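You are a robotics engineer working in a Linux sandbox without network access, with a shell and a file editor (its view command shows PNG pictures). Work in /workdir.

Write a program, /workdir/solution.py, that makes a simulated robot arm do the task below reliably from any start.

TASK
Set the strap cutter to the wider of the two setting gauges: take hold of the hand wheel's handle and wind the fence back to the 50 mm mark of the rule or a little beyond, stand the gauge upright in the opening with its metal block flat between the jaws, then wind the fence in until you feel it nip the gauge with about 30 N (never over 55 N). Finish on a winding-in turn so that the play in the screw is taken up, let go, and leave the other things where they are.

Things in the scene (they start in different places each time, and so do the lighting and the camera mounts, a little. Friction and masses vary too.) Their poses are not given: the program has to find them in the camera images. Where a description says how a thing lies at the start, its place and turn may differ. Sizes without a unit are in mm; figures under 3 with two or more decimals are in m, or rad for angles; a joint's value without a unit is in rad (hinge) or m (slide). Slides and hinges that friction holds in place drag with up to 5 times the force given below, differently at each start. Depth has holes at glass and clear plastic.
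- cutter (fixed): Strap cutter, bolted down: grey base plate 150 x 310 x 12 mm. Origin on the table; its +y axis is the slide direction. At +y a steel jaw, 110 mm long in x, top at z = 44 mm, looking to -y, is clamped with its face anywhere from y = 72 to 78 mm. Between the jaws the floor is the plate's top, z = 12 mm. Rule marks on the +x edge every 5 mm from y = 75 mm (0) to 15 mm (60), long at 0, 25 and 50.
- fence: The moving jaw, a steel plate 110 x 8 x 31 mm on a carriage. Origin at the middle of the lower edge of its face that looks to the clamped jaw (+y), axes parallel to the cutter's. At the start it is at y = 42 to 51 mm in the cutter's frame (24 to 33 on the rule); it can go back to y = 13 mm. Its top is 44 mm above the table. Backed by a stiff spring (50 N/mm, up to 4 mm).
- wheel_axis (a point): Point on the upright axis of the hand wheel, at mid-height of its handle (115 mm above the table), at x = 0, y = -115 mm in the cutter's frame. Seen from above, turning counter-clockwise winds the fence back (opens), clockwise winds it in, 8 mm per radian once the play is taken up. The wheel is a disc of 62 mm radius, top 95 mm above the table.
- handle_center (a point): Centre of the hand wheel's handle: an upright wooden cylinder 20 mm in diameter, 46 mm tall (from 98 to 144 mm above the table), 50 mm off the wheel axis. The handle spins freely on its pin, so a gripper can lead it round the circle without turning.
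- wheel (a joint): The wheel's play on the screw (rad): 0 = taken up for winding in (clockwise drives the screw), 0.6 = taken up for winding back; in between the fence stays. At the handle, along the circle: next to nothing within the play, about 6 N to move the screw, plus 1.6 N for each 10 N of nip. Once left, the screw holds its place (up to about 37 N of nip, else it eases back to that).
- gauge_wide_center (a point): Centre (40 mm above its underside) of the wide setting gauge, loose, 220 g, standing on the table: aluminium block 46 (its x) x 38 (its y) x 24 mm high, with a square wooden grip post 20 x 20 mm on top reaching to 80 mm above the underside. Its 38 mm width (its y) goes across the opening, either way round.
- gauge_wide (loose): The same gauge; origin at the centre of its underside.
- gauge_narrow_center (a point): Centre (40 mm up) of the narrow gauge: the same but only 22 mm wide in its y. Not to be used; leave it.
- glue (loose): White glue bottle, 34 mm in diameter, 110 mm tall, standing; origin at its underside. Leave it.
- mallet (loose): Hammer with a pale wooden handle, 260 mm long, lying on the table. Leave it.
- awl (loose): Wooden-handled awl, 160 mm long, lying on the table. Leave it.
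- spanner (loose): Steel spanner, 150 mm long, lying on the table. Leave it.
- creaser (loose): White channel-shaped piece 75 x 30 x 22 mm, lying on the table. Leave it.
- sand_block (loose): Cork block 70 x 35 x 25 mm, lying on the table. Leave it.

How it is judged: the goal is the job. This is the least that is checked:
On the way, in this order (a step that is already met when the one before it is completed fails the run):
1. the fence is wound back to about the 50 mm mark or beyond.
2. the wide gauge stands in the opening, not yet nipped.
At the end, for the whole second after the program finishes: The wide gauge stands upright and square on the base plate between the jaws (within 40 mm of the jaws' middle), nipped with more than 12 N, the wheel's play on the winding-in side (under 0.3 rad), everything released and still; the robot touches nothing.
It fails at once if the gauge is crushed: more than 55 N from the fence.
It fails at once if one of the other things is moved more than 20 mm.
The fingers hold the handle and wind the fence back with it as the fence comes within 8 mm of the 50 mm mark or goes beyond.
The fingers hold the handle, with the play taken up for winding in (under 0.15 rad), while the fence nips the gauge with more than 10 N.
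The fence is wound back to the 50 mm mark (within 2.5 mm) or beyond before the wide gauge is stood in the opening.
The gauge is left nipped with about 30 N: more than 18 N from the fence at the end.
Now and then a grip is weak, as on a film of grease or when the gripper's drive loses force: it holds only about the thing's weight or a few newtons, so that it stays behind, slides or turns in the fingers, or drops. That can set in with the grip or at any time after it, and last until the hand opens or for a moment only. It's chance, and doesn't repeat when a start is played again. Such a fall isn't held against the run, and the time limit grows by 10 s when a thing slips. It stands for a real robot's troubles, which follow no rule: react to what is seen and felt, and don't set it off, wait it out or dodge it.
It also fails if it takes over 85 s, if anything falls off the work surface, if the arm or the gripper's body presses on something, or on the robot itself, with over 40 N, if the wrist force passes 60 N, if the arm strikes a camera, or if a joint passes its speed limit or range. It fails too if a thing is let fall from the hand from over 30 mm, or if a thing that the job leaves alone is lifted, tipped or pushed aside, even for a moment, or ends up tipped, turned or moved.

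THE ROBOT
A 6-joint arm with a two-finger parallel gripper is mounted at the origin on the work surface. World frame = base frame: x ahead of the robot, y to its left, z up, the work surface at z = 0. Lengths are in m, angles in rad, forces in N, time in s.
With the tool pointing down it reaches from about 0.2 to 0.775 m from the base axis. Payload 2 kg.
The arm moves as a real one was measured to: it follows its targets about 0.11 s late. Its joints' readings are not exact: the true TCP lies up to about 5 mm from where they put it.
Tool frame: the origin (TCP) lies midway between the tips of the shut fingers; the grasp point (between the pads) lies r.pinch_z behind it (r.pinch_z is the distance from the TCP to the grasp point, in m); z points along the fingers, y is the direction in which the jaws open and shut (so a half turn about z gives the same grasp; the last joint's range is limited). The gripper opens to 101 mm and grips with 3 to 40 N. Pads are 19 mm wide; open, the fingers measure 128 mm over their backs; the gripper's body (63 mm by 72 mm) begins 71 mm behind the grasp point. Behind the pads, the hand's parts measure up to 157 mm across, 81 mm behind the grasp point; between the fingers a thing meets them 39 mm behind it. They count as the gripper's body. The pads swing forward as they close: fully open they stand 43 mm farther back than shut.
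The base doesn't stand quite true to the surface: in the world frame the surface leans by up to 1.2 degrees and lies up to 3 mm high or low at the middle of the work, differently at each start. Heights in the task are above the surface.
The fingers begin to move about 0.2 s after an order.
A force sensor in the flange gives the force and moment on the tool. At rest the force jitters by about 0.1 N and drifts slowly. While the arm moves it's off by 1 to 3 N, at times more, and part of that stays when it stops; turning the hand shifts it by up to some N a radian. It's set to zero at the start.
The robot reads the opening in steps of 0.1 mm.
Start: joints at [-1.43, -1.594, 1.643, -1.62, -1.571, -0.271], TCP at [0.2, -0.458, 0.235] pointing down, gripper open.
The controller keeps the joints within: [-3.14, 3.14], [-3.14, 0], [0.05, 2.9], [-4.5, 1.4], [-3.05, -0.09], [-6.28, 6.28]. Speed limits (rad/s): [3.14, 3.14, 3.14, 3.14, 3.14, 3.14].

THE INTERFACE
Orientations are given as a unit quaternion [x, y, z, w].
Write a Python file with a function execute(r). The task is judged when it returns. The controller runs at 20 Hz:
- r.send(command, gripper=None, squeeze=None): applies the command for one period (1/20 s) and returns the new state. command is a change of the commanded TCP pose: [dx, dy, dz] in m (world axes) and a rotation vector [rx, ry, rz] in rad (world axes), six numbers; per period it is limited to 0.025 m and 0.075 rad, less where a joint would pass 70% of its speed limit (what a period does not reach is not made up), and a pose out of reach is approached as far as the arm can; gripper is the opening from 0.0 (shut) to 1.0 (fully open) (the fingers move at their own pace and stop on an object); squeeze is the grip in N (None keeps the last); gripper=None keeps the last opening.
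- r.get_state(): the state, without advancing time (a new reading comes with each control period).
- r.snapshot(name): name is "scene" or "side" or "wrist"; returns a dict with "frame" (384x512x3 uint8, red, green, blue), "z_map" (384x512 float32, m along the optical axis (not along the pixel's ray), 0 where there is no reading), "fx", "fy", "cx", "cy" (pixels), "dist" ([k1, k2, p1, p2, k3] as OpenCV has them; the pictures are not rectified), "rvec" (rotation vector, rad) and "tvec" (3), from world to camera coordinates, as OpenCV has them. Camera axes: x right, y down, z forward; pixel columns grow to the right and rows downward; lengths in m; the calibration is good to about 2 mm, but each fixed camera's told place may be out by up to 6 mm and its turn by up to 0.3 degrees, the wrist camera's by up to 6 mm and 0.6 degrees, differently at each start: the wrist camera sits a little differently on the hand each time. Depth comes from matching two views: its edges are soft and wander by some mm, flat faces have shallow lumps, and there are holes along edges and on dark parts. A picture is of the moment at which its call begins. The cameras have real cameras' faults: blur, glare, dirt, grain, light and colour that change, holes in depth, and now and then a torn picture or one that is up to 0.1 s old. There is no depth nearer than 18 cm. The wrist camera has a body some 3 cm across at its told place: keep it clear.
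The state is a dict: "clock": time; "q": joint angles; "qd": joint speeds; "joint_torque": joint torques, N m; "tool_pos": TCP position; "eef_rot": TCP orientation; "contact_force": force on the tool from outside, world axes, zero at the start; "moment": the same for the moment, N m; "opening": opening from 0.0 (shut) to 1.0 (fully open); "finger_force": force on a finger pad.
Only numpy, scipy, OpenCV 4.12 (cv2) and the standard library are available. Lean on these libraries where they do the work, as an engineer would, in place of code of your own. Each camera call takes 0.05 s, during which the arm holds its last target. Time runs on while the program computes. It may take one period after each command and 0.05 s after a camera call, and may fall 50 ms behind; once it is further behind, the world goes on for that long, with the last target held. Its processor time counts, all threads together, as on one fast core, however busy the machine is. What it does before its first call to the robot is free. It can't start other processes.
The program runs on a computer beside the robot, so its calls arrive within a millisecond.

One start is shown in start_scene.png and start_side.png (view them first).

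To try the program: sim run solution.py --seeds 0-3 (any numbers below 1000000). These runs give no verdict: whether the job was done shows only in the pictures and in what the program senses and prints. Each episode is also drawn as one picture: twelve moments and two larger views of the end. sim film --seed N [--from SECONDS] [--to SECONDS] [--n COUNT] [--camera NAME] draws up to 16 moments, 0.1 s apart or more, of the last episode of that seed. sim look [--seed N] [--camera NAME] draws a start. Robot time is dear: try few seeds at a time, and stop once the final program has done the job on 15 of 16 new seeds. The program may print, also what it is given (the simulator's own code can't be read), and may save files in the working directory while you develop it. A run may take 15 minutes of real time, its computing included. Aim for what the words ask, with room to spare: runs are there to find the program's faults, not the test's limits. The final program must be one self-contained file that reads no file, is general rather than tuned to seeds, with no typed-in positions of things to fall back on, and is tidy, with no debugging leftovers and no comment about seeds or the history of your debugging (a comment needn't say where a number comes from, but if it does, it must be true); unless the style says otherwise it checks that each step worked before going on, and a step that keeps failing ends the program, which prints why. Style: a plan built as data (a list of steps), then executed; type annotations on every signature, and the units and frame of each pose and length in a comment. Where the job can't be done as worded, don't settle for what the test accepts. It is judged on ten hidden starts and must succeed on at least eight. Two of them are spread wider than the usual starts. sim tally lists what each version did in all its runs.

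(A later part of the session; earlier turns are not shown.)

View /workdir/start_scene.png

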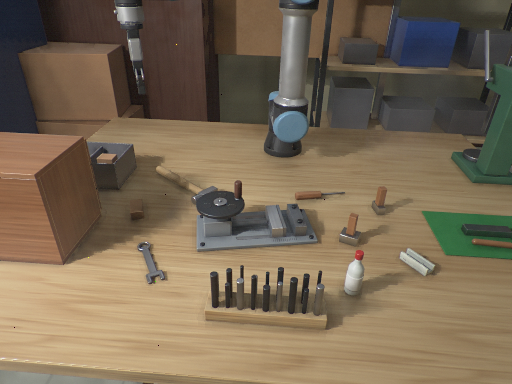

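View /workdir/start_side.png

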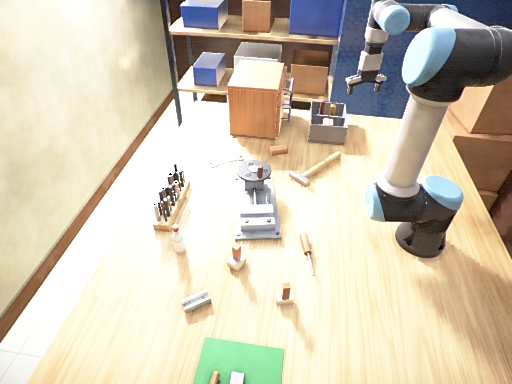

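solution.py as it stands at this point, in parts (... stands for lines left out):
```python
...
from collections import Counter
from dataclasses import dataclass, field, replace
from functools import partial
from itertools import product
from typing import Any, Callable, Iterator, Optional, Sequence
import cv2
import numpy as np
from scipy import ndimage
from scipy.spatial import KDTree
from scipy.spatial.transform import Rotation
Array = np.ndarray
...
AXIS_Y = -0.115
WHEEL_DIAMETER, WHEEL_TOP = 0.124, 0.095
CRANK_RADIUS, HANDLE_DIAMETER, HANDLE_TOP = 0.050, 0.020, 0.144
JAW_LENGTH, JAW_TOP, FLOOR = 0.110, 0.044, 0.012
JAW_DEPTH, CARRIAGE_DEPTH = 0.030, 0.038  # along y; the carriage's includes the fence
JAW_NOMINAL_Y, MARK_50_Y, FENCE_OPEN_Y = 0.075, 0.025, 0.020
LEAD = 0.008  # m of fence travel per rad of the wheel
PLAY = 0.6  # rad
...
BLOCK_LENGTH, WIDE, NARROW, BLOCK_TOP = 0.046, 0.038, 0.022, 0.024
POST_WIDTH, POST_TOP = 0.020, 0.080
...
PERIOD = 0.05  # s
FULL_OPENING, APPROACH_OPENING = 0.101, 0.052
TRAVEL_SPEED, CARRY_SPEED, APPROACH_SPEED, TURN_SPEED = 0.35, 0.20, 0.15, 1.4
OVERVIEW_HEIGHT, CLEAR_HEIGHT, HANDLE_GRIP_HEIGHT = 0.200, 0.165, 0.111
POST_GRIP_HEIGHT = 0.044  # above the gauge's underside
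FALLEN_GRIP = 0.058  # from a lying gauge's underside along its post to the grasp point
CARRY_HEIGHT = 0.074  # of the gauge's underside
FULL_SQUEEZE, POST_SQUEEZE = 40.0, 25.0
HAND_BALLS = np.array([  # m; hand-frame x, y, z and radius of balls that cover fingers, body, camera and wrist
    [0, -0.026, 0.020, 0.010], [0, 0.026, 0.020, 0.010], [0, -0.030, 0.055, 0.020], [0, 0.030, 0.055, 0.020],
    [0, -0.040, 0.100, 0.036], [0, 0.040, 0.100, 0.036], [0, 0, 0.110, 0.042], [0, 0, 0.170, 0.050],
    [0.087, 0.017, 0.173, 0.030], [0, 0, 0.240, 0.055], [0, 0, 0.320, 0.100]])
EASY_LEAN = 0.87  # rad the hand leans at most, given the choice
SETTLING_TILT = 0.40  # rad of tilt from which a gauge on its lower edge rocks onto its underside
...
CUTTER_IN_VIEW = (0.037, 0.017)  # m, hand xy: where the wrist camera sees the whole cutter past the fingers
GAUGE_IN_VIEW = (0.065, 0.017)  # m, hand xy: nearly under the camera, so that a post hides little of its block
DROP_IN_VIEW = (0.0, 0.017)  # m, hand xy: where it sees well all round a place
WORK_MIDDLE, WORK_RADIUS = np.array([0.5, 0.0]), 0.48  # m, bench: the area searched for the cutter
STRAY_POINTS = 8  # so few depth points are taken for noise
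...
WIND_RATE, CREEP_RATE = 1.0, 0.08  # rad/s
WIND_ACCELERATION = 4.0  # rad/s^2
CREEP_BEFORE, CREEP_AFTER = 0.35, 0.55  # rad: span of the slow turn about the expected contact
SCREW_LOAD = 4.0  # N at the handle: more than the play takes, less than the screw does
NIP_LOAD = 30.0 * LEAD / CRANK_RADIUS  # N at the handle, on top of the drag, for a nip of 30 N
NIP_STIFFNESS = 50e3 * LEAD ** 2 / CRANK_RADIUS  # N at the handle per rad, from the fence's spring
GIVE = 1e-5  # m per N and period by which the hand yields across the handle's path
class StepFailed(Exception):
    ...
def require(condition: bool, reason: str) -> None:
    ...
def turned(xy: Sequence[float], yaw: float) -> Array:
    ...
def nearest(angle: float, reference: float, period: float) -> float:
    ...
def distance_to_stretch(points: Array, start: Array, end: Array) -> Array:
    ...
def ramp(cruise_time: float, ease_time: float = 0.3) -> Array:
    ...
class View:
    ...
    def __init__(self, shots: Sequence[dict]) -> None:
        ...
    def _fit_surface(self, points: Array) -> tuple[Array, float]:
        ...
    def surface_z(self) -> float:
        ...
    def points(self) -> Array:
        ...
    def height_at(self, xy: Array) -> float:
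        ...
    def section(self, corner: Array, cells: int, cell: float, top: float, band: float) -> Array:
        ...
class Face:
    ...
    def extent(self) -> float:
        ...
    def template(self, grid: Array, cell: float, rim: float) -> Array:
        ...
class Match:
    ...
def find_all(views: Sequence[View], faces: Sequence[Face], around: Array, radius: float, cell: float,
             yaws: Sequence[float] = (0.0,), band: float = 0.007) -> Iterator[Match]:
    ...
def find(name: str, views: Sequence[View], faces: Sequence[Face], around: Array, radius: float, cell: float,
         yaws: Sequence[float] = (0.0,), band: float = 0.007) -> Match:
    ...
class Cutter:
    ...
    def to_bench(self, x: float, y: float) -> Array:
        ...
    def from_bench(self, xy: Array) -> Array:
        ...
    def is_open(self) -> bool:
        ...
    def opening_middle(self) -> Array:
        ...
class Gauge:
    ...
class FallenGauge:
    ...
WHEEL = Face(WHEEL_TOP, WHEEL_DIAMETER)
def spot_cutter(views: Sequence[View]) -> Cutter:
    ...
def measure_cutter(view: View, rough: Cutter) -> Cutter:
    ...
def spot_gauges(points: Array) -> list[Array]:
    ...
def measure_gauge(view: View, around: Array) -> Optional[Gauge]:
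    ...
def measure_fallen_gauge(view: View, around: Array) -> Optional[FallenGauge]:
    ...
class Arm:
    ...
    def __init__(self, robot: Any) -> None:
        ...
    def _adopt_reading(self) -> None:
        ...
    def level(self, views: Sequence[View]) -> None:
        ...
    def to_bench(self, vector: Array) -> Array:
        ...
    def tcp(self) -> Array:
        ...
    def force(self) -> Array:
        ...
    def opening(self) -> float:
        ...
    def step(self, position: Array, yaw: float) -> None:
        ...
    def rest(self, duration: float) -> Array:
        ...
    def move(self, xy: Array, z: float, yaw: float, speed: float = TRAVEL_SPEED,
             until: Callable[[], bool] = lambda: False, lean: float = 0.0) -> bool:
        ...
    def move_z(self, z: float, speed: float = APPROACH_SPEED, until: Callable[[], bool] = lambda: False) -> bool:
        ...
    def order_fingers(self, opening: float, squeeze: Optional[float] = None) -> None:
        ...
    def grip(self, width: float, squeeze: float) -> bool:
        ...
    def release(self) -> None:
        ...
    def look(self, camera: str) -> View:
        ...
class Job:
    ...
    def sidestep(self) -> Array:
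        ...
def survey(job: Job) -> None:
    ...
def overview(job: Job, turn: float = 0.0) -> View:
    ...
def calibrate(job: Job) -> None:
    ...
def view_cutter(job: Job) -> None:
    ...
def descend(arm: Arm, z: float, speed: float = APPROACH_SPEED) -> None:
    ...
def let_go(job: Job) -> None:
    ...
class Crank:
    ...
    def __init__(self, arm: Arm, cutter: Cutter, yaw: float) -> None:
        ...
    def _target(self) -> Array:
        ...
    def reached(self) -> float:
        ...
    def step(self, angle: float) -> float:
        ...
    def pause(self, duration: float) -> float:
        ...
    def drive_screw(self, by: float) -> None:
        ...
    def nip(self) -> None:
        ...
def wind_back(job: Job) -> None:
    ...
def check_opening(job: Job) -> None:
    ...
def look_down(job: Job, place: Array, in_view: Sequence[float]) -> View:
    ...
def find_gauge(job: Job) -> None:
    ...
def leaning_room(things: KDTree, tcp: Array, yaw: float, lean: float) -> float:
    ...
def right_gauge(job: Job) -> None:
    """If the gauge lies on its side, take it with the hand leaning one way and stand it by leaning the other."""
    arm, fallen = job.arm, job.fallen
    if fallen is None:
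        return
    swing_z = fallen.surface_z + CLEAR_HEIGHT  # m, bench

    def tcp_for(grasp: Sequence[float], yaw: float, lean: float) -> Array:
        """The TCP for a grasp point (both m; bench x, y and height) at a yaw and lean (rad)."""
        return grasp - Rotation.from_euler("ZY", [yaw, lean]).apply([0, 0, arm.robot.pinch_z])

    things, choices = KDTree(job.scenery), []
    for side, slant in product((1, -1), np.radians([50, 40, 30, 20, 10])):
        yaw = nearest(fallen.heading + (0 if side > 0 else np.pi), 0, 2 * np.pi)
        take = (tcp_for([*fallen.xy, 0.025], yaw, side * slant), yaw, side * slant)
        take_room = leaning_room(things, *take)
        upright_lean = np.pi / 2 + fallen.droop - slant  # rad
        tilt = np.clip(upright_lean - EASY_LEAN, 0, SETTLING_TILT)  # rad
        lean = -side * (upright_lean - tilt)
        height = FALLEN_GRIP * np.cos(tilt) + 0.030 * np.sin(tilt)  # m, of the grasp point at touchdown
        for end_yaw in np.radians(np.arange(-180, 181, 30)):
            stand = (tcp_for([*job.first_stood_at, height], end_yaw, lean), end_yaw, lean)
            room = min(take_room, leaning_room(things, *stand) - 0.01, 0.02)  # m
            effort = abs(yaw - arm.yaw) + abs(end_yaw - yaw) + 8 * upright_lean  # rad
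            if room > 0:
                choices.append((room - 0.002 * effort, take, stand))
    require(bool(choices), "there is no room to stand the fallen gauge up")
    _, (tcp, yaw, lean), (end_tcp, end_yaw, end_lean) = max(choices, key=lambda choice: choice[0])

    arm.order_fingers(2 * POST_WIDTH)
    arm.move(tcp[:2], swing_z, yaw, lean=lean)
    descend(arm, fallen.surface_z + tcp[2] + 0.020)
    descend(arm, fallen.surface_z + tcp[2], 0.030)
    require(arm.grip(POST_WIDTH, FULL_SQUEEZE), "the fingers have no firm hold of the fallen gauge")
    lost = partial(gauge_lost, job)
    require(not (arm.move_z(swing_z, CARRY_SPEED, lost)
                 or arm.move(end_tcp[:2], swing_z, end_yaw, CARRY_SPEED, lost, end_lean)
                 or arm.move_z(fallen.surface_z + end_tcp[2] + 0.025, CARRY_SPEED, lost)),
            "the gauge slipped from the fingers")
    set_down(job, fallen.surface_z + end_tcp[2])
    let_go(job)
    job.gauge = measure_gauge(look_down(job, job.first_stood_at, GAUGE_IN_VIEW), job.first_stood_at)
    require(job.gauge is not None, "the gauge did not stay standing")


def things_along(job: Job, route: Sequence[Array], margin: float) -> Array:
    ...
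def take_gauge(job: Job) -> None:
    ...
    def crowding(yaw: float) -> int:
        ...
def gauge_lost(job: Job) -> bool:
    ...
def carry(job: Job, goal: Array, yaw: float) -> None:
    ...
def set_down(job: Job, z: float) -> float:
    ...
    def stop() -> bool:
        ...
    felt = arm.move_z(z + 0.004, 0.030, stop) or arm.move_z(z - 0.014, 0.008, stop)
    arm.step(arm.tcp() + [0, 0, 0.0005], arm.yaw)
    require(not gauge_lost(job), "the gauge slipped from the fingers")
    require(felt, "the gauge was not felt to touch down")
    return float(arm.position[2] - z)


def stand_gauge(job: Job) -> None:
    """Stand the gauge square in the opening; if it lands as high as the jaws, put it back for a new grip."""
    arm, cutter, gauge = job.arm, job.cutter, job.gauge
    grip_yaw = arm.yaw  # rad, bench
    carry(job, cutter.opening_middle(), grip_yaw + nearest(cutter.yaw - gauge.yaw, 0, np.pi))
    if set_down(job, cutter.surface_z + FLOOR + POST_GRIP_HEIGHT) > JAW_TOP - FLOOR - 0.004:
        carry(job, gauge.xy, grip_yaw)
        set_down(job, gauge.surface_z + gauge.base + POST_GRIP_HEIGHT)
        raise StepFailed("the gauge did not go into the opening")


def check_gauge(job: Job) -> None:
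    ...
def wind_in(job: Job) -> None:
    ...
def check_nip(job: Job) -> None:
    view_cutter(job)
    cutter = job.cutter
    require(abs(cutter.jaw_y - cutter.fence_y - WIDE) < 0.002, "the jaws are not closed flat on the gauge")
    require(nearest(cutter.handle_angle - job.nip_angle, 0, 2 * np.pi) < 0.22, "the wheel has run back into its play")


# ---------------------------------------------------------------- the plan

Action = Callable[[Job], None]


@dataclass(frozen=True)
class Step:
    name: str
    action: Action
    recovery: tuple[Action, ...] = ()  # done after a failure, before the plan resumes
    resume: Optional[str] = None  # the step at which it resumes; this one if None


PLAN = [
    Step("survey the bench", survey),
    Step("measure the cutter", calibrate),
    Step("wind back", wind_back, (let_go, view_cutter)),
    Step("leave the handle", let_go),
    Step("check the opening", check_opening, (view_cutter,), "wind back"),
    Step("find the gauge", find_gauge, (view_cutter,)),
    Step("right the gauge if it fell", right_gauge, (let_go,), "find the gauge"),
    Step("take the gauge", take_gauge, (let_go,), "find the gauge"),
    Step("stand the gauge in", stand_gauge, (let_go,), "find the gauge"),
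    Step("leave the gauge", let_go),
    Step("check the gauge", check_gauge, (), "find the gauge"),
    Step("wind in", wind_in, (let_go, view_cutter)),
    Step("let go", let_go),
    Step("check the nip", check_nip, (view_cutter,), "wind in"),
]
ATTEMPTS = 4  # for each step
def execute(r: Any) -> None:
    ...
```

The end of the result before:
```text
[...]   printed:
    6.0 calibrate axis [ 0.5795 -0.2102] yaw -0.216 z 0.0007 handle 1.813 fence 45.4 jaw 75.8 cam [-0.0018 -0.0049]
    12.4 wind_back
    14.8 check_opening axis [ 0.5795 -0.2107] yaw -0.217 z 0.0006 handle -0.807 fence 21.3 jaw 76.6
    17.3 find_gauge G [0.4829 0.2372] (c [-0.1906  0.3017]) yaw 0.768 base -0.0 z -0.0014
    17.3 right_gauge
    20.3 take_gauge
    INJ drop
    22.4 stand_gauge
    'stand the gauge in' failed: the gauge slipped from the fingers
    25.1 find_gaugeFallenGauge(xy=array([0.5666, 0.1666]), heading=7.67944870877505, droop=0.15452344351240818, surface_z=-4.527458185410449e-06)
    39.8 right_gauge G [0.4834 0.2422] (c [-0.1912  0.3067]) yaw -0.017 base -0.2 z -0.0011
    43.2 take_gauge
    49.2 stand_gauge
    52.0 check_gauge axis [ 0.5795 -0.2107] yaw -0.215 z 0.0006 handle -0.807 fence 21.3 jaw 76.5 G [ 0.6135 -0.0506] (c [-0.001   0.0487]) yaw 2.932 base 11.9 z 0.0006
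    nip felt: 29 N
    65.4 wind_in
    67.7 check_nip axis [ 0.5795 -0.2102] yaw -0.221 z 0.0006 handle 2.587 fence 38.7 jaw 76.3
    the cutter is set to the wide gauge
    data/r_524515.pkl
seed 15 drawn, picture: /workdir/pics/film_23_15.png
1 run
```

```bash
cd /workdir; python3 -c "
import pickle,numpy as np
L=pickle.load(open('data/s12.pkl','rb'))
for n,t in [x for x in L['log'] if x[0]=='stand_gauge' and x[1]['clock']>27][::12]:print(round(t['clock'],1),t['tool_pos'].round(3),t['contact_force'].round(1))"
sed 's/\[50, 40, 30, 20, 10\]/[10]/' solution.py | cat - dbg_tail.py inj3.py > dbg.py; sim run dbg.py --seeds 15; cat solution.py
```

```text
27.6 [0.579 0.102 0.044] [ 2.5 -0.1  1.2]
28.2 [0.578 0.102 0.12 ] [ 1.9 -0.8 -2.5]
28.8 [0.578 0.103 0.213] [ 1.3 -0.8 -1.2]
29.4 [0.613 0.032 0.215] [ 0.5 -0.6 -1.1]
30.0 [ 0.64  -0.022  0.216] [ 0.1 -0.9 -1.9]
30.6 [ 0.64  -0.022  0.205] [-0.4 -1.3 -1.5]
31.2 [ 0.641 -0.022  0.187] [ 1.1 -0.8 -1.5]
31.8 [ 0.641 -0.022  0.169] [ 0.8 -1.7 -1.3]
32.4 [ 0.641 -0.022  0.151] [-0.2 -1.3 -1.3]
33.0 [ 0.641 -0.023  0.133] [-0.5 -1.9 -1. ]
33.6 [ 0.641 -0.023  0.116] [ 0.4 -0.9 -2.3]
34.2 [ 0.641 -0.023  0.098] [ 0.5 -1.  -0.9]
34.8 [ 0.641 -0.023  0.08 ] [ 0.7 -1.7 -1.2]
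35.4 [ 0.641 -0.023  0.063] [ 0.2 -1.3 -2.1]
36.0 [ 0.641 -0.023  0.059] [ 0.2 -0.9 -1.2]
seed 15: ran (72.41 s, 1.46 s of it while the program computed)
  peaks (forces smoothed over 0.04 s; joint_speed as a share of its limit): {'wrist_N': 10.03, 'joint_speed': 0.69}
  printed:
    6.3 calibrate axis [ 0.5795 -0.2102] yaw -0.216 z 0.0007 handle 1.806 fence 45.9 jaw 75.8 cam [-0.0018 -0.0049]
    12.7 wind_back
    15.1 check_opening axis [ 0.5795 -0.2107] yaw -0.217 z 0.0007 handle -0.749 fence 20.7 jaw 76.6
    17.6 find_gauge G [0.4827 0.237 ] (c [-0.1908  0.3015]) yaw 0.768 base -0.0 z -0.0014
    17.6 right_gauge
    20.6 take_gauge
    INJ drop
    22.7 stand_gauge
    'stand the gauge in' failed: the gauge slipped from the fingers
    25.4 find_gaugeFallenGauge(xy=array([0.5695, 0.1683]), heading=7.644542123735164, droop=0.16048351162073987, surface_z=-4.0551373330421914e-05)
    40.4 right_gauge G [0.4657 0.238 ] (c [-0.2076  0.2989]) yaw 1.571 base -0.1 z -0.0015
    43.8 take_gauge
    53.6 stand_gauge
    56.5 check_gauge axis [ 0.5795 -0.2107] yaw -0.217 z 0.0006 handle -0.749 fence 20.8 jaw 76.6 G [ 0.6148 -0.0509] (c [0.     0.0487]) yaw 2.932 base 11.9 z 0.0006
    nip felt: 30 N
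    68.8 wind_in
    71.0 check_nip axis [ 0.5795 -0.2102] yaw -0.216 z 0.0006 handle 2.596 fence 38.8 jaw 76.5
    the cutter is set to the wide gauge
    data/r_524515.pkl
seed 15 drawn, picture: /workdir/pics/film_24_15.png
1 run
"""Set the strap cutter to the wide gauge: wind back, stand the gauge in, wind in to a 30 N nip.

Units: m, rad, N and s throughout.
Frames:
  world   the robot's base frame.
  bench   the world frame turned about its origin so that the work surface is level.
          A "height" is measured from the surface; a "z" is the bench frame's own coordinate.
  cutter  origin on the surface, +y from the hand wheel to the clamped jaw.
  hand    origin at the TCP, z up, x along the tool's x; the fingers close along its y.
A yaw or a handle angle is counter-clockwise from the bench's +x, seen from above.
The hand's lean tips its z towards its +x.
"""
from collections import Counter
from dataclasses import dataclass, field, replace
from functools import partial
from itertools import product
from typing import Any, Callable, Iterator, Optional, Sequence

import cv2
import numpy as np
from scipy import ndimage
from scipy.spatial import KDTree
from scipy.spatial.transform import Rotation

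Array = np.ndarray

# Cutter (m; y in the cutter frame, tops and floor as heights).
AXIS_Y = -0.115
WHEEL_DIAMETER, WHEEL_TOP = 0.124, 0.095
CRANK_RADIUS, HANDLE_DIAMETER, HANDLE_TOP = 0.050, 0.020, 0.144
JAW_LENGTH, JAW_TOP, FLOOR = 0.110, 0.044, 0.012
JAW_DEPTH, CARRIAGE_DEPTH = 0.030, 0.038  # along y; the carriage's includes the fence
JAW_NOMINAL_Y, MARK_50_Y, FENCE_OPEN_Y = 0.075, 0.025, 0.020
LEAD = 0.008  # m of fence travel per rad of the wheel
PLAY = 0.6  # rad

# Gauges (m, in the gauge's frame, from its underside).
BLOCK_LENGTH, WIDE, NARROW, BLOCK_TOP = 0.046, 0.038, 0.022, 0.024
POST_WIDTH, POST_TOP = 0.020, 0.080

# Hand (m, m/s, rad/s, N); heights are the TCP's.
PERIOD = 0.05  # s
FULL_OPENING, APPROACH_OPENING = 0.101, 0.052
TRAVEL_SPEED, CARRY_SPEED, APPROACH_SPEED, TURN_SPEED = 0.35, 0.20, 0.15, 1.4
OVERVIEW_HEIGHT, CLEAR_HEIGHT, HANDLE_GRIP_HEIGHT = 0.200, 0.165, 0.111
POST_GRIP_HEIGHT = 0.044  # above the gauge's underside
FALLEN_GRIP = 0.058  # from a lying gauge's underside along its post to the grasp point
CARRY_HEIGHT = 0.074  # of the gauge's underside
FULL_SQUEEZE, POST_SQUEEZE = 40.0, 25.0
HAND_BALLS = np.array([  # m; hand-frame x, y, z and radius of balls that cover fingers, body, camera and wrist
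    [0, -0.026, 0.020, 0.010], [0, 0.026, 0.020, 0.010], [0, -0.030, 0.055, 0.020], [0, 0.030, 0.055, 0.020],
    [0, -0.040, 0.100, 0.036], [0, 0.040, 0.100, 0.036], [0, 0, 0.110, 0.042], [0, 0, 0.170, 0.050],
    [0.087, 0.017, 0.173, 0.030], [0, 0, 0.240, 0.055], [0, 0, 0.320, 0.100]])
EASY_LEAN = 0.87  # rad the hand leans at most, given the choice
SETTLING_TILT = 0.40  # rad of tilt from which a gauge on its lower edge rocks onto its underside

# Seeing.
CUTTER_IN_VIEW = (0.037, 0.017)  # m, hand xy: where the wrist camera sees the whole cutter past the fingers
GAUGE_IN_VIEW = (0.065, 0.017)  # m, hand xy: nearly under the camera, so that a post hides little of its block
DROP_IN_VIEW = (0.0, 0.017)  # m, hand xy: where it sees well all round a place
WORK_MIDDLE, WORK_RADIUS = np.array([0.5, 0.0]), 0.48  # m, bench: the area searched for the cutter
STRAY_POINTS = 8  # so few depth points are taken for noise

# Winding.
WIND_RATE, CREEP_RATE = 1.0, 0.08  # rad/s
WIND_ACCELERATION = 4.0  # rad/s^2
CREEP_BEFORE, CREEP_AFTER = 0.35, 0.55  # rad: span of the slow turn about the expected contact
SCREW_LOAD = 4.0  # N at the handle: more than the play takes, less than the screw does
NIP_LOAD = 30.0 * LEAD / CRANK_RADIUS  # N at the handle, on top of the drag, for a nip of 30 N
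NIP_STIFFNESS = 50e3 * LEAD ** 2 / CRANK_RADIUS  # N at the handle per rad, from the fence's spring
GIVE = 1e-5  # m per N and period by which the hand yields across the handle's path


class StepFailed(Exception):
    """A step's check showed that it did not work."""


def require(condition: bool, reason: str) -> None:
    if not condition:
        raise StepFailed(reason)


def turned(xy: Sequence[float], yaw: float) -> Array:
    """Plane vector(s) xy turned by yaw (rad)."""
    c, s = np.cos(yaw), np.sin(yaw)
    return np.asarray(xy) @ np.array([[c, s], [-s, c]])


def nearest(angle: float, reference: float, period: float) -> float:
    """The angle plus whole periods that is closest to the reference (all rad)."""
    return angle + period * round((reference - angle) / period)


def distance_to_stretch(points: Array, start: Array, end: Array) -> Array:
    """Distances in plan from the points to the stretch between start and end (all m, bench)."""
    line, offsets = end - start, points[:, :2] - start
    shares = np.clip(offsets @ line / max(line @ line, 1e-9), 0, 1)
    return np.linalg.norm(offsets - shares[:, None] * line, axis=1)


def ramp(cruise_time: float, ease_time: float = 0.3) -> Array:
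    """Share of a move done after each period: steady speed with eased ends (times in s)."""
    ease = np.hanning(round(ease_time / PERIOD) + 3)[1:-1]
    speed = np.convolve(np.ones(max(1, int(np.ceil(cruise_time / PERIOD)))), ease)
    done = np.cumsum(speed)
    return done / done[-1]


# ---------------------------------------------------------------- seeing

class View:
    """The median of some depth pictures from one place, levelled on the work surface."""

    def __init__(self, shots: Sequence[dict]) -> None:
        shot = shots[-1]
        self.matrix = np.array([[shot["fx"], 0, shot["cx"]], [0, shot["fy"], shot["cy"]], [0, 0, 1]])
        self.distortion = np.asarray(shot["dist"], float)
        to_world = Rotation.from_rotvec(np.ravel(shot["rvec"])).inv()
        self.told_place = -to_world.apply(np.ravel(shot["tvec"]))  # m, world
        self.place = self.told_place.copy()  # m; bench frame once the Arm has corrected it

        stack = np.sort([s["z_map"] for s in shots], axis=0)
        readings = np.count_nonzero(stack, axis=0)
        depth = np.take_along_axis(stack, (len(shots) - 1 - readings // 2)[None], axis=0)[0]
        rows, columns = np.nonzero(depth)
        pixels = np.stack([columns, rows], axis=1).astype(np.float32)[:, None]
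        require(len(pixels) > 5000, "the camera gives hardly any depth")
        rays = cv2.undistortPoints(pixels, self.matrix, self.distortion)[:, 0]
        cloud = np.c_[rays, np.ones(len(rays))] * depth[rows, columns, None]  # m, camera frame

        # The surface's normal (world) and the camera's height (m).
        self.normal, self.altitude = self._fit_surface(to_world.apply(cloud[::11]) + self.told_place)
        levelling = Rotation.align_vectors([[0, 0, 1]], [self.normal])[0]
        self.to_bench = (levelling * to_world).as_matrix()
        self._points = cloud @ self.to_bench.T + [0, 0, self.altitude]
        self.heights = np.full(depth.shape, np.nan, np.float32)  # m, for each pixel
        self.heights[rows, columns] = self._points[:, 2]

    def _fit_surface(self, points: Array) -> tuple[Array, float]:
        """Plane through those of the points (m, world) that lie on the work surface."""
        x, y, z = points.T
        points = points[(abs(z) < 0.035) & (x > 0.1) & (x < 0.95) & (abs(y) < 0.55)]
        require(len(points) > 200, "the work surface is not in view")
        terms, z = np.c_[points[:, :2], np.ones(len(points))], points[:, 2]
        triples = np.random.default_rng(0).integers(len(z), size=(80, 3))
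        planes = (np.linalg.pinv(terms[triples]) @ z[triples][..., None])[..., 0]
        tolerance = 0.004 * self.told_place[2]  # m; depth noise grows with distance
        above = z[::4, None] - terms[::4] @ planes.T
        plane = planes[np.argmax((abs(above) < tolerance).sum(0) - (above < -3 * tolerance).sum(0))]
        for _ in range(3):
            on = abs(z - terms @ plane) < tolerance
            plane = np.linalg.lstsq(terms[on], z[on], rcond=None)[0]
        normal = np.array([-plane[0], -plane[1], 1.0])
        normal /= np.linalg.norm(normal)
        return normal, float(normal @ (self.told_place - [0, 0, plane[2]]))

    def surface_z(self) -> float:
        """The z of the work surface (m, bench)."""
        return float(self.place[2] - self.altitude)

    def points(self) -> Array:
        """Everything seen, as rows of bench x, bench y and height (m)."""
        return self._points + [*self.place[:2], 0]

    def height_at(self, xy: Array) -> float:
        """The height (m) of what is seen at xy (m, bench); NaN if nothing is."""
        points = self.points()
        heights = points[np.linalg.norm(points[:, :2] - xy, axis=1) < 0.006, 2]
        return float(np.median(heights)) if len(heights) else np.nan

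    def section(self, corner: Array, cells: int, cell: float, top: float, band: float) -> Array:
        """Square map of the level at height top: +1 solid within band of it, -1 empty, 0 hidden.

        Columns run along bench x and rows along bench y from corner; lengths in m.
        """
        origin = [*(corner - self.place[:2]), top - band / 2 - self.altitude]
        to_camera = self.to_bench.T @ np.column_stack([[cell, 0, 0], [0, cell, 0], origin])
        maps = cv2.initUndistortRectifyMap(self.matrix, self.distortion, np.linalg.inv(to_camera),
                                           np.eye(3), (cells, cells), cv2.CV_32FC1)
        seen = cv2.remap(self.heights, *maps, cv2.INTER_NEAREST, borderValue=np.nan)
        return (abs(seen - top) <= band).astype(np.float32) - (seen < top - band)


@dataclass(frozen=True)
class Face:
    """A level top face with a drop all round it (m, in the frame of the thing it belongs to)."""
    top: float  # height
    length: float  # along x; the diameter if there is no width
    width: Optional[float] = None  # along y
    y: float = 0.0  # of its centre

    def extent(self) -> float:
        """Distance (m) from the thing's origin to the face's farthest point."""
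        if self.width is None:
            return abs(self.y) + self.length / 2
        return float(np.hypot(self.length / 2, abs(self.y) + self.width / 2))

    def template(self, grid: Array, cell: float, rim: float) -> Array:
        """Weights at the grid's points (m): positive on the face, negative on a rim round it."""
        x, y = grid[..., 0], grid[..., 1] - self.y
        if self.width is None:
            outside = np.hypot(x, y) - self.length / 2
        else:
            outside = np.maximum(abs(x) - self.length / 2, abs(y) - self.width / 2)
        weights = -np.clip(outside / (2 * cell), -1, 1) * (outside < rim)
        return (weights / abs(weights).sum()).astype(np.float32)


@dataclass(frozen=True)
class Match:
    xy: Array  # m, bench
    yaw: float  # rad, bench
    score: float  # 1 for a perfect fit


def find_all(views: Sequence[View], faces: Sequence[Face], around: Array, radius: float, cell: float,
             yaws: Sequence[float] = (0.0,), band: float = 0.007) -> Iterator[Match]:
    """Poses within radius of around (m, bench) at which the faces fit the views, best first."""
    rim = max(0.005, 4 * cell)
    half = int((max(face.extent() for face in faces) + rim) / cell) + 1
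    reach = int(radius / cell)
    ticks = np.arange(-half, half + 1) * cell
    grid = np.stack(np.meshgrid(ticks, ticks), axis=-1)
    corner, cells = around - (half + reach) * cell, 2 * (half + reach) + 1
    sections = [np.mean([view.section(corner, cells, cell, face.top, band) for view in views], axis=0)
                for face in faces]
    scores = np.array([
        np.mean([cv2.matchTemplate(section, face.template(turned(grid, -yaw), cell, rim), cv2.TM_CCORR)
                 for face, section in zip(faces, sections)], axis=0)
        for yaw in yaws])
    best = scores.max(axis=0)
    peaks = np.argwhere(best == ndimage.maximum_filter(best, size=2 * half + 1))
    for row, column in peaks[np.argsort(-best[tuple(peaks.T)])]:
        yield Match(around + (np.array([column, row]) - reach) * cell,
                    float(yaws[scores[:, row, column].argmax()]), float(best[row, column]))


def find(name: str, views: Sequence[View], faces: Sequence[Face], around: Array, radius: float, cell: float,
         yaws: Sequence[float] = (0.0,), band: float = 0.007) -> Match:
    """The best pose of find_all, which has to be a fair fit."""
    match = next(find_all(views, faces, around, radius, cell, yaws, band))
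    require(match.score > 0.25, f"the {name} is not to be seen")
    return match


@dataclass(frozen=True)
class Cutter:
    axis: Array  # m, bench xy of the wheel's axis
    yaw: float  # rad, bench
    surface_z: float  # m, bench
    handle_angle: float = np.nan  # rad, bench
    fence_y: float = np.nan  # m, cutter frame
    jaw_y: float = np.nan  # m, cutter frame

    def to_bench(self, x: float, y: float) -> Array:
        """Bench xy of a point of the cutter frame (m)."""
        return self.axis + turned([x, y - AXIS_Y], self.yaw)

    def from_bench(self, xy: Array) -> Array:
        """Cutter-frame xy of bench point(s) (m)."""
        return turned(xy - self.axis, -self.yaw) + [0, AXIS_Y]

    def is_open(self) -> bool:
        """Whether the fence is clearly back beyond the 50 mm mark."""
< truncated lines 304-609 >
...t(np.arctan2(y, x)), self.angle, 2 * np.pi)

    def step(self, angle: float) -> float:
        """Aim for a nearby angle (rad, bench); returns the counter-clockwise force on the hand (N)."""
        arm = self.arm
        self.angle = angle
        arm.step(self._target(), arm.yaw)
        force = arm.force() - self.offset
        outward, along = turned(force[:2], -self.reached())
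        self.centre += GIVE * np.array([*turned([outward, 0], angle), force[2]])
        require(abs(arm.opening() - self.held_opening) < 0.0025, "the handle is slipping from the fingers")
        require(np.linalg.norm(force) < 45, "the wheel is blocked")
        return float(along)

    def pause(self, duration: float) -> float:
        """Hold the angle for duration (s); returns the counter-clockwise force at the end (N)."""
        return float(np.mean([self.step(self.angle) for _ in range(round(duration / PERIOD))][-3:]))

    def drive_screw(self, by: float) -> None:
        """Cross the play until the screw is felt, then turn the screw counter-clockwise by an angle (rad)."""
        sense = np.sign(by)
        start, rate = self.angle, 0.0
        play = PLAY  # rad from the start to the screw; the most it can be until it has been felt
        free_to, loaded_periods = 0.0, 0
        while (left := play + abs(by) - sense * (self.angle - start)) > 1e-4:
            rate = min(WIND_RATE, rate + WIND_ACCELERATION * PERIOD, np.sqrt(2 * WIND_ACCELERATION * left))
            if -sense * self.step(self.angle + sense * min(left, rate * PERIOD)) < SCREW_LOAD:
                free_to, loaded_periods = sense * (self.reached() - start), 0
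            else:
                loaded_periods += 1
            if loaded_periods == 5:
                play = min(play, free_to)
        self.pause(0.2)

    def nip(self) -> None:
        """Creep clockwise until the load at rest stands NIP_LOAD above the drag felt just before."""
        stride = CREEP_RATE * PERIOD  # rad
        loads: list[float] = []  # N, one for each stride
        while len(loads) * stride < CREEP_BEFORE + CREEP_AFTER:
            loads.append(self.step(self.angle - stride))
            require(self.arm.state["finger_force"] > FULL_SQUEEZE / 2, "the grip on the handle has gone weak")
            drag = np.median(loads[:max(len(loads) - 25, 8)][-40:])  # leaves out the strides of the nip itself
            if np.mean(loads[-2:]) - drag > NIP_LOAD - 5 * stride * NIP_STIFFNESS:
                loads[-1] = self.pause(0.25)
                if loads[-1] - drag > NIP_LOAD - stride * NIP_STIFFNESS / 2:
                    print(f"nip felt: {(loads[-1] - drag) * CRANK_RADIUS / LEAD:.0f} N")
                    return
        raise StepFailed("no nip was felt")


def wind_back(job: Job) -> None:
    """Wind the fence back a little beyond the 50 mm mark."""
    cutter = job.cutter
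    if not cutter.is_open():
        Crank(job.arm, cutter, cutter.yaw).drive_screw((cutter.fence_y - FENCE_OPEN_Y) / LEAD)


def check_opening(job: Job) -> None:
    view_cutter(job)
    require(job.cutter.is_open(), "the fence is short of the 50 mm mark")


def look_down(job: Job, place: Array, in_view: Sequence[float]) -> View:
    """A wrist view with the place (m, bench xy) at in_view (m, hand xy)."""
    arm = job.arm
    arm.order_fingers(FULL_OPENING)
    arm.move(place - turned(in_view, arm.yaw) + job.sidestep(), job.cutter.surface_z + CLEAR_HEIGHT, arm.yaw)
    return arm.look("wrist")


def find_gauge(job: Job) -> None:
    """Look where the wide gauge left the hand, then at each post the fixed cameras show, until it is found."""
    points = np.vstack([job.arm.look(camera).points() for camera in ("scene", "side")])
    points = points[(points[:, 2] > 0.016) & (np.linalg.norm(points[:, :2], axis=1) < 1.1)]
    of_arm = (points[:, 2] > 0.150) & (distance_to_stretch(points, np.zeros(2), job.arm.position[:2]) < 0.28)
    points = points[~of_arm]
    job.gauge = job.fallen = None
    if job.last_held_at is not None:
        view = look_down(job, job.last_held_at, DROP_IN_VIEW)
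        job.gauge = measure_gauge(view, job.last_held_at)
        job.fallen = None if job.gauge else measure_fallen_gauge(view, job.last_held_at)
    for place in spot_gauges(points):
        if not (job.gauge or job.fallen):
            job.gauge = measure_gauge(look_down(job, place, GAUGE_IN_VIEW), place)
    found = job.gauge or job.fallen
    require(found is not None, "the wide gauge is not seen standing, or lying free on the surface")
    job.scenery = points[np.linalg.norm(points[:, :2] - found.xy, axis=1) > 0.030]
    if job.first_stood_at is None:
        job.first_stood_at = found.xy


def leaning_room(things: KDTree, tcp: Array, yaw: float, lean: float) -> float:
    """Room (m) round a leaning hand (rad), to things and to the wrist's reach; tcp is bench x, y, height (m)."""
    centres = tcp + Rotation.from_euler("ZY", [yaw, lean]).apply(HAND_BALLS[:, :3])
    gaps = np.minimum(things.query(centres, STRAY_POINTS)[0][:, -1], centres[:, 2]) - HAND_BALLS[:, 3]
    wrist_reach = np.linalg.norm(centres[-1, :2])
    return float(min(gaps.min(), wrist_reach - 0.24, 0.78 - wrist_reach))


def right_gauge(job: Job) -> None:
    """If the gauge lies on its side, take it with the hand leaning one way and stand it by leaning the other."""
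    arm, fallen = job.arm, job.fallen
    if fallen is None:
        return
    swing_z = fallen.surface_z + CLEAR_HEIGHT  # m, bench

    def tcp_for(grasp: Sequence[float], yaw: float, lean: float) -> Array:
        """The TCP for a grasp point (both m; bench x, y and height) at a yaw and lean (rad)."""
        return grasp - Rotation.from_euler("ZY", [yaw, lean]).apply([0, 0, arm.robot.pinch_z])

    things, choices = KDTree(job.scenery), []
    for side, slant in product((1, -1), np.radians([50, 40, 30, 20, 10])):
        yaw = nearest(fallen.heading + (0 if side > 0 else np.pi), 0, 2 * np.pi)
        take = (tcp_for([*fallen.xy, 0.025], yaw, side * slant), yaw, side * slant)
        take_room = leaning_room(things, *take)
        upright_lean = np.pi / 2 + fallen.droop - slant  # rad
        tilt = np.clip(upright_lean - EASY_LEAN, 0, SETTLING_TILT)  # rad
        lean = -side * (upright_lean - tilt)
        height = FALLEN_GRIP * np.cos(tilt) + 0.030 * np.sin(tilt)  # m, of the grasp point at touchdown
        for end_yaw in np.radians(np.arange(-180, 181, 30)):
            stand = (tcp_for([*job.first_stood_at, height], end_yaw, lean), end_yaw, lean)
            room = min(take_room, leaning_room(things, *stand) - 0.01, 0.02)  # m
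            effort = abs(yaw - arm.yaw) + abs(end_yaw - yaw) + 8 * upright_lean  # rad
            if room > 0:
                choices.append((room - 0.002 * effort, take, stand))
    require(bool(choices), "there is no room to stand the fallen gauge up")
    _, (tcp, yaw, lean), (end_tcp, end_yaw, end_lean) = max(choices, key=lambda choice: choice[0])

    arm.order_fingers(2 * POST_WIDTH)
    arm.move(tcp[:2], swing_z, yaw, lean=lean)
    descend(arm, fallen.surface_z + tcp[2] + 0.020)
    descend(arm, fallen.surface_z + tcp[2], 0.030)
    require(arm.grip(POST_WIDTH, FULL_SQUEEZE), "the fingers have no firm hold of the fallen gauge")
    lost = partial(gauge_lost, job)
    require(not (arm.move_z(swing_z, CARRY_SPEED, lost)
                 or arm.move(end_tcp[:2], swing_z, end_yaw, CARRY_SPEED, lost, end_lean)
                 or arm.move_z(fallen.surface_z + end_tcp[2] + 0.025, CARRY_SPEED, lost)),
            "the gauge slipped from the fingers")
    set_down(job, fallen.surface_z + end_tcp[2])
    let_go(job)
    job.gauge = measure_gauge(look_down(job, job.first_stood_at, GAUGE_IN_VIEW), job.first_stood_at)
    require(job.gauge is not None, "the gauge did not stay standing")


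def things_along(job: Job, route: Sequence[Array], margin: float) -> Array:
    """Heights (m) of the points of things taller than the jaws within margin (m) of a route (m, bench xy)."""
    tall = job.scenery[(job.scenery[:, 2] > 0.060) & (job.scenery[:, 2] < 0.150)]
    near = np.min([distance_to_stretch(tall, *leg) for leg in zip(route, route[1:])], axis=0) < margin
    return tall[near, 2] if near.sum() > STRAY_POINTS else np.empty(0)


def take_gauge(job: Job) -> None:
    """Grip the post across the gauge's width, or across its length if that leaves the fingers more room."""
    arm, gauge = job.arm, job.gauge

    def crowding(yaw: float) -> int:
        """How many points of other things lie in the fingers' way at this yaw (rad, bench)."""
        span = turned([0, 0.045], yaw)  # m, bench
        return len(things_along(job, [gauge.xy - span, gauge.xy + span], 0.028))

    yaw = min((nearest(gauge.yaw + turn, job.cutter.yaw, np.pi) for turn in (0, np.pi / 2)), key=crowding)
    arm.order_fingers(APPROACH_OPENING)
    arm.move(gauge.xy, arm.position[2], yaw)
    descend(arm, gauge.surface_z + gauge.base + POST_GRIP_HEIGHT)
    job.last_held_at = gauge.xy
    require(arm.grip(POST_WIDTH, POST_SQUEEZE), "the fingers have no firm hold of the gauge")


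def gauge_lost(job: Job) -> bool:
    """Whether the fingers have closed past the post; keeps note of where they last held it."""
    lost = job.arm.opening() < POST_WIDTH - 0.005
    if not lost:
        job.last_held_at = job.arm.tcp()[:2]
    return lost


def carry(job: Job, goal: Array, yaw: float) -> None:
    """Lift the gauge and take it, round tall things or else over them, to goal (m, bench xy) and yaw (rad)."""
    arm = job.arm
    start, start_yaw = arm.position[:2], arm.yaw
    across = turned(goal - start, np.pi / 2)
    corners = [(start + goal) / 2 + share * across for share in (0.1, -0.1, 0.2, -0.2, 0.35, -0.35)]
    routes = [[start, goal]] + [[start, xy, goal] for xy in corners if 0.3 < np.linalg.norm(xy) < 0.75]
    route = min(routes, key=lambda stops: len(things_along(job, stops, 0.055)))
    height = np.max(things_along(job, route, 0.045) + 0.025, initial=CARRY_HEIGHT)  # m, of the underside
    z = job.cutter.surface_z + height + POST_GRIP_HEIGHT  # m, bench
    for xy, leg_yaw in zip(route, np.linspace(start_yaw, yaw, len(route))):
        require(not arm.move(xy, z, leg_yaw, CARRY_SPEED, lambda: gauge_lost(job)),
                "the gauge slipped from the fingers")


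def set_down(job: Job, z: float) -> float:
    """Lower the gauge until it is felt to stand, expected with the TCP at z (m, bench); returns how early (m)."""
    arm = job.arm
    offset = arm.rest(0.25)[2]  # N

    def stop() -> bool:
        return gauge_lost(job) or arm.force()[2] - offset > 6

    felt = arm.move_z(z + 0.004, 0.030, stop) or arm.move_z(z - 0.014, 0.008, stop)
    arm.step(arm.tcp() + [0, 0, 0.0005], arm.yaw)
    require(not gauge_lost(job), "the gauge slipped from the fingers")
    require(felt, "the gauge was not felt to touch down")
    return float(arm.position[2] - z)


def stand_gauge(job: Job) -> None:
    """Stand the gauge square in the opening; if it lands as high as the jaws, put it back for a new grip."""
    arm, cutter, gauge = job.arm, job.cutter, job.gauge
    grip_yaw = arm.yaw  # rad, bench
    carry(job, cutter.opening_middle(), grip_yaw + nearest(cutter.yaw - gauge.yaw, 0, np.pi))
    if set_down(job, cutter.surface_z + FLOOR + POST_GRIP_HEIGHT) > JAW_TOP - FLOOR - 0.004:
        carry(job, gauge.xy, grip_yaw)
        set_down(job, gauge.surface_z + gauge.base + POST_GRIP_HEIGHT)
        raise StepFailed("the gauge did not go into the opening")


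def check_gauge(job: Job) -> None:
    view = overview(job)
    cutter = job.cutter = measure_cutter(view, job.cutter)
    gauge = job.gauge = measure_gauge(view, cutter.opening_middle())
    require(gauge is not None and abs(gauge.base - FLOOR) < 0.005, "the gauge is not standing in the opening")
    require(abs(cutter.from_bench(gauge.xy)[0]) < 0.030, "the gauge is off the jaws' middle")
    require(abs(nearest(gauge.yaw - cutter.yaw, 0, np.pi)) < 0.15, "the gauge is askew")


def wind_in(job: Job) -> None:
    """Wind in briskly to just short of the gauge, then slowly until the handle's load shows the nip."""
    cutter = job.cutter
    slack = (cutter.jaw_y - cutter.fence_y - WIDE) / LEAD  # rad of the screw to the contact
    run_up = CREEP_BEFORE + 0.45  # rad needed to feel the play's end and the screw's bare drag
    contact = cutter.handle_angle - slack - (PLAY if cutter.is_open() else 0.0)  # rad, bench
    crank = Crank(job.arm, cutter, nearest(contact, cutter.yaw, np.pi))  # a pad pushes squarely at the nip
    if slack < run_up:
        back = max(run_up - slack, 0.45)  # rad
        crank.drive_screw(back)
        slack += back
    crank.drive_screw(CREEP_BEFORE - slack)
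    crank.nip()
    job.nip_angle = crank.angle


def check_nip(job: Job) -> None:
    view_cutter(job)
    cutter = job.cutter
    require(abs(cutter.jaw_y - cutter.fence_y - WIDE) < 0.002, "the jaws are not closed flat on the gauge")
    require(nearest(cutter.handle_angle - job.nip_angle, 0, 2 * np.pi) < 0.22, "the wheel has run back into its play")


# ---------------------------------------------------------------- the plan

Action = Callable[[Job], None]


@dataclass(frozen=True)
class Step:
    name: str
    action: Action
    recovery: tuple[Action, ...] = ()  # done after a failure, before the plan resumes
    resume: Optional[str] = None  # the step at which it resumes; this one if None


PLAN = [
    Step("survey the bench", survey),
    Step("measure the cutter", calibrate),
    Step("wind back", wind_back, (let_go, view_cutter)),
    Step("leave the handle", let_go),
    Step("check the opening", check_opening, (view_cutter,), "wind back"),
    Step("find the gauge", find_gauge, (view_cutter,)),
    Step("right the gauge if it fell", right_gauge, (let_go,), "find the gauge"),
    Step("take the gauge", take_gauge, (let_go,), "find the gauge"),
    Step("stand the gauge in", stand_gauge, (let_go,), "find the gauge"),
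    Step("leave the gauge", let_go),
    Step("check the gauge", check_gauge, (), "find the gauge"),
    Step("wind in", wind_in, (let_go, view_cutter)),
    Step("let go", let_go),
    Step("check the nip", check_nip, (view_cutter,), "wind in"),
]
ATTEMPTS = 4  # for each step


def execute(r: Any) -> None:
    job = Job(Arm(r))
    names = [step.name for step in PLAN]
    index, recovery = 0, ()
    while index < len(PLAN):
        step = PLAN[index]
        try:
            for action in (*recovery, step.action):
                action(job)
            index, recovery = index + 1, ()
        except StepFailed as reason:
            print(f"'{step.name}' failed: {reason}")
            job.failures[step.name] += 1
            if job.failures[step.name] == ATTEMPTS:
                print(f"giving up after {ATTEMPTS} attempts at '{step.name}'")
                return
            index, recovery = names.index(step.resume or step.name), step.recovery
    print("the cutter is set to the wide gauge")
```

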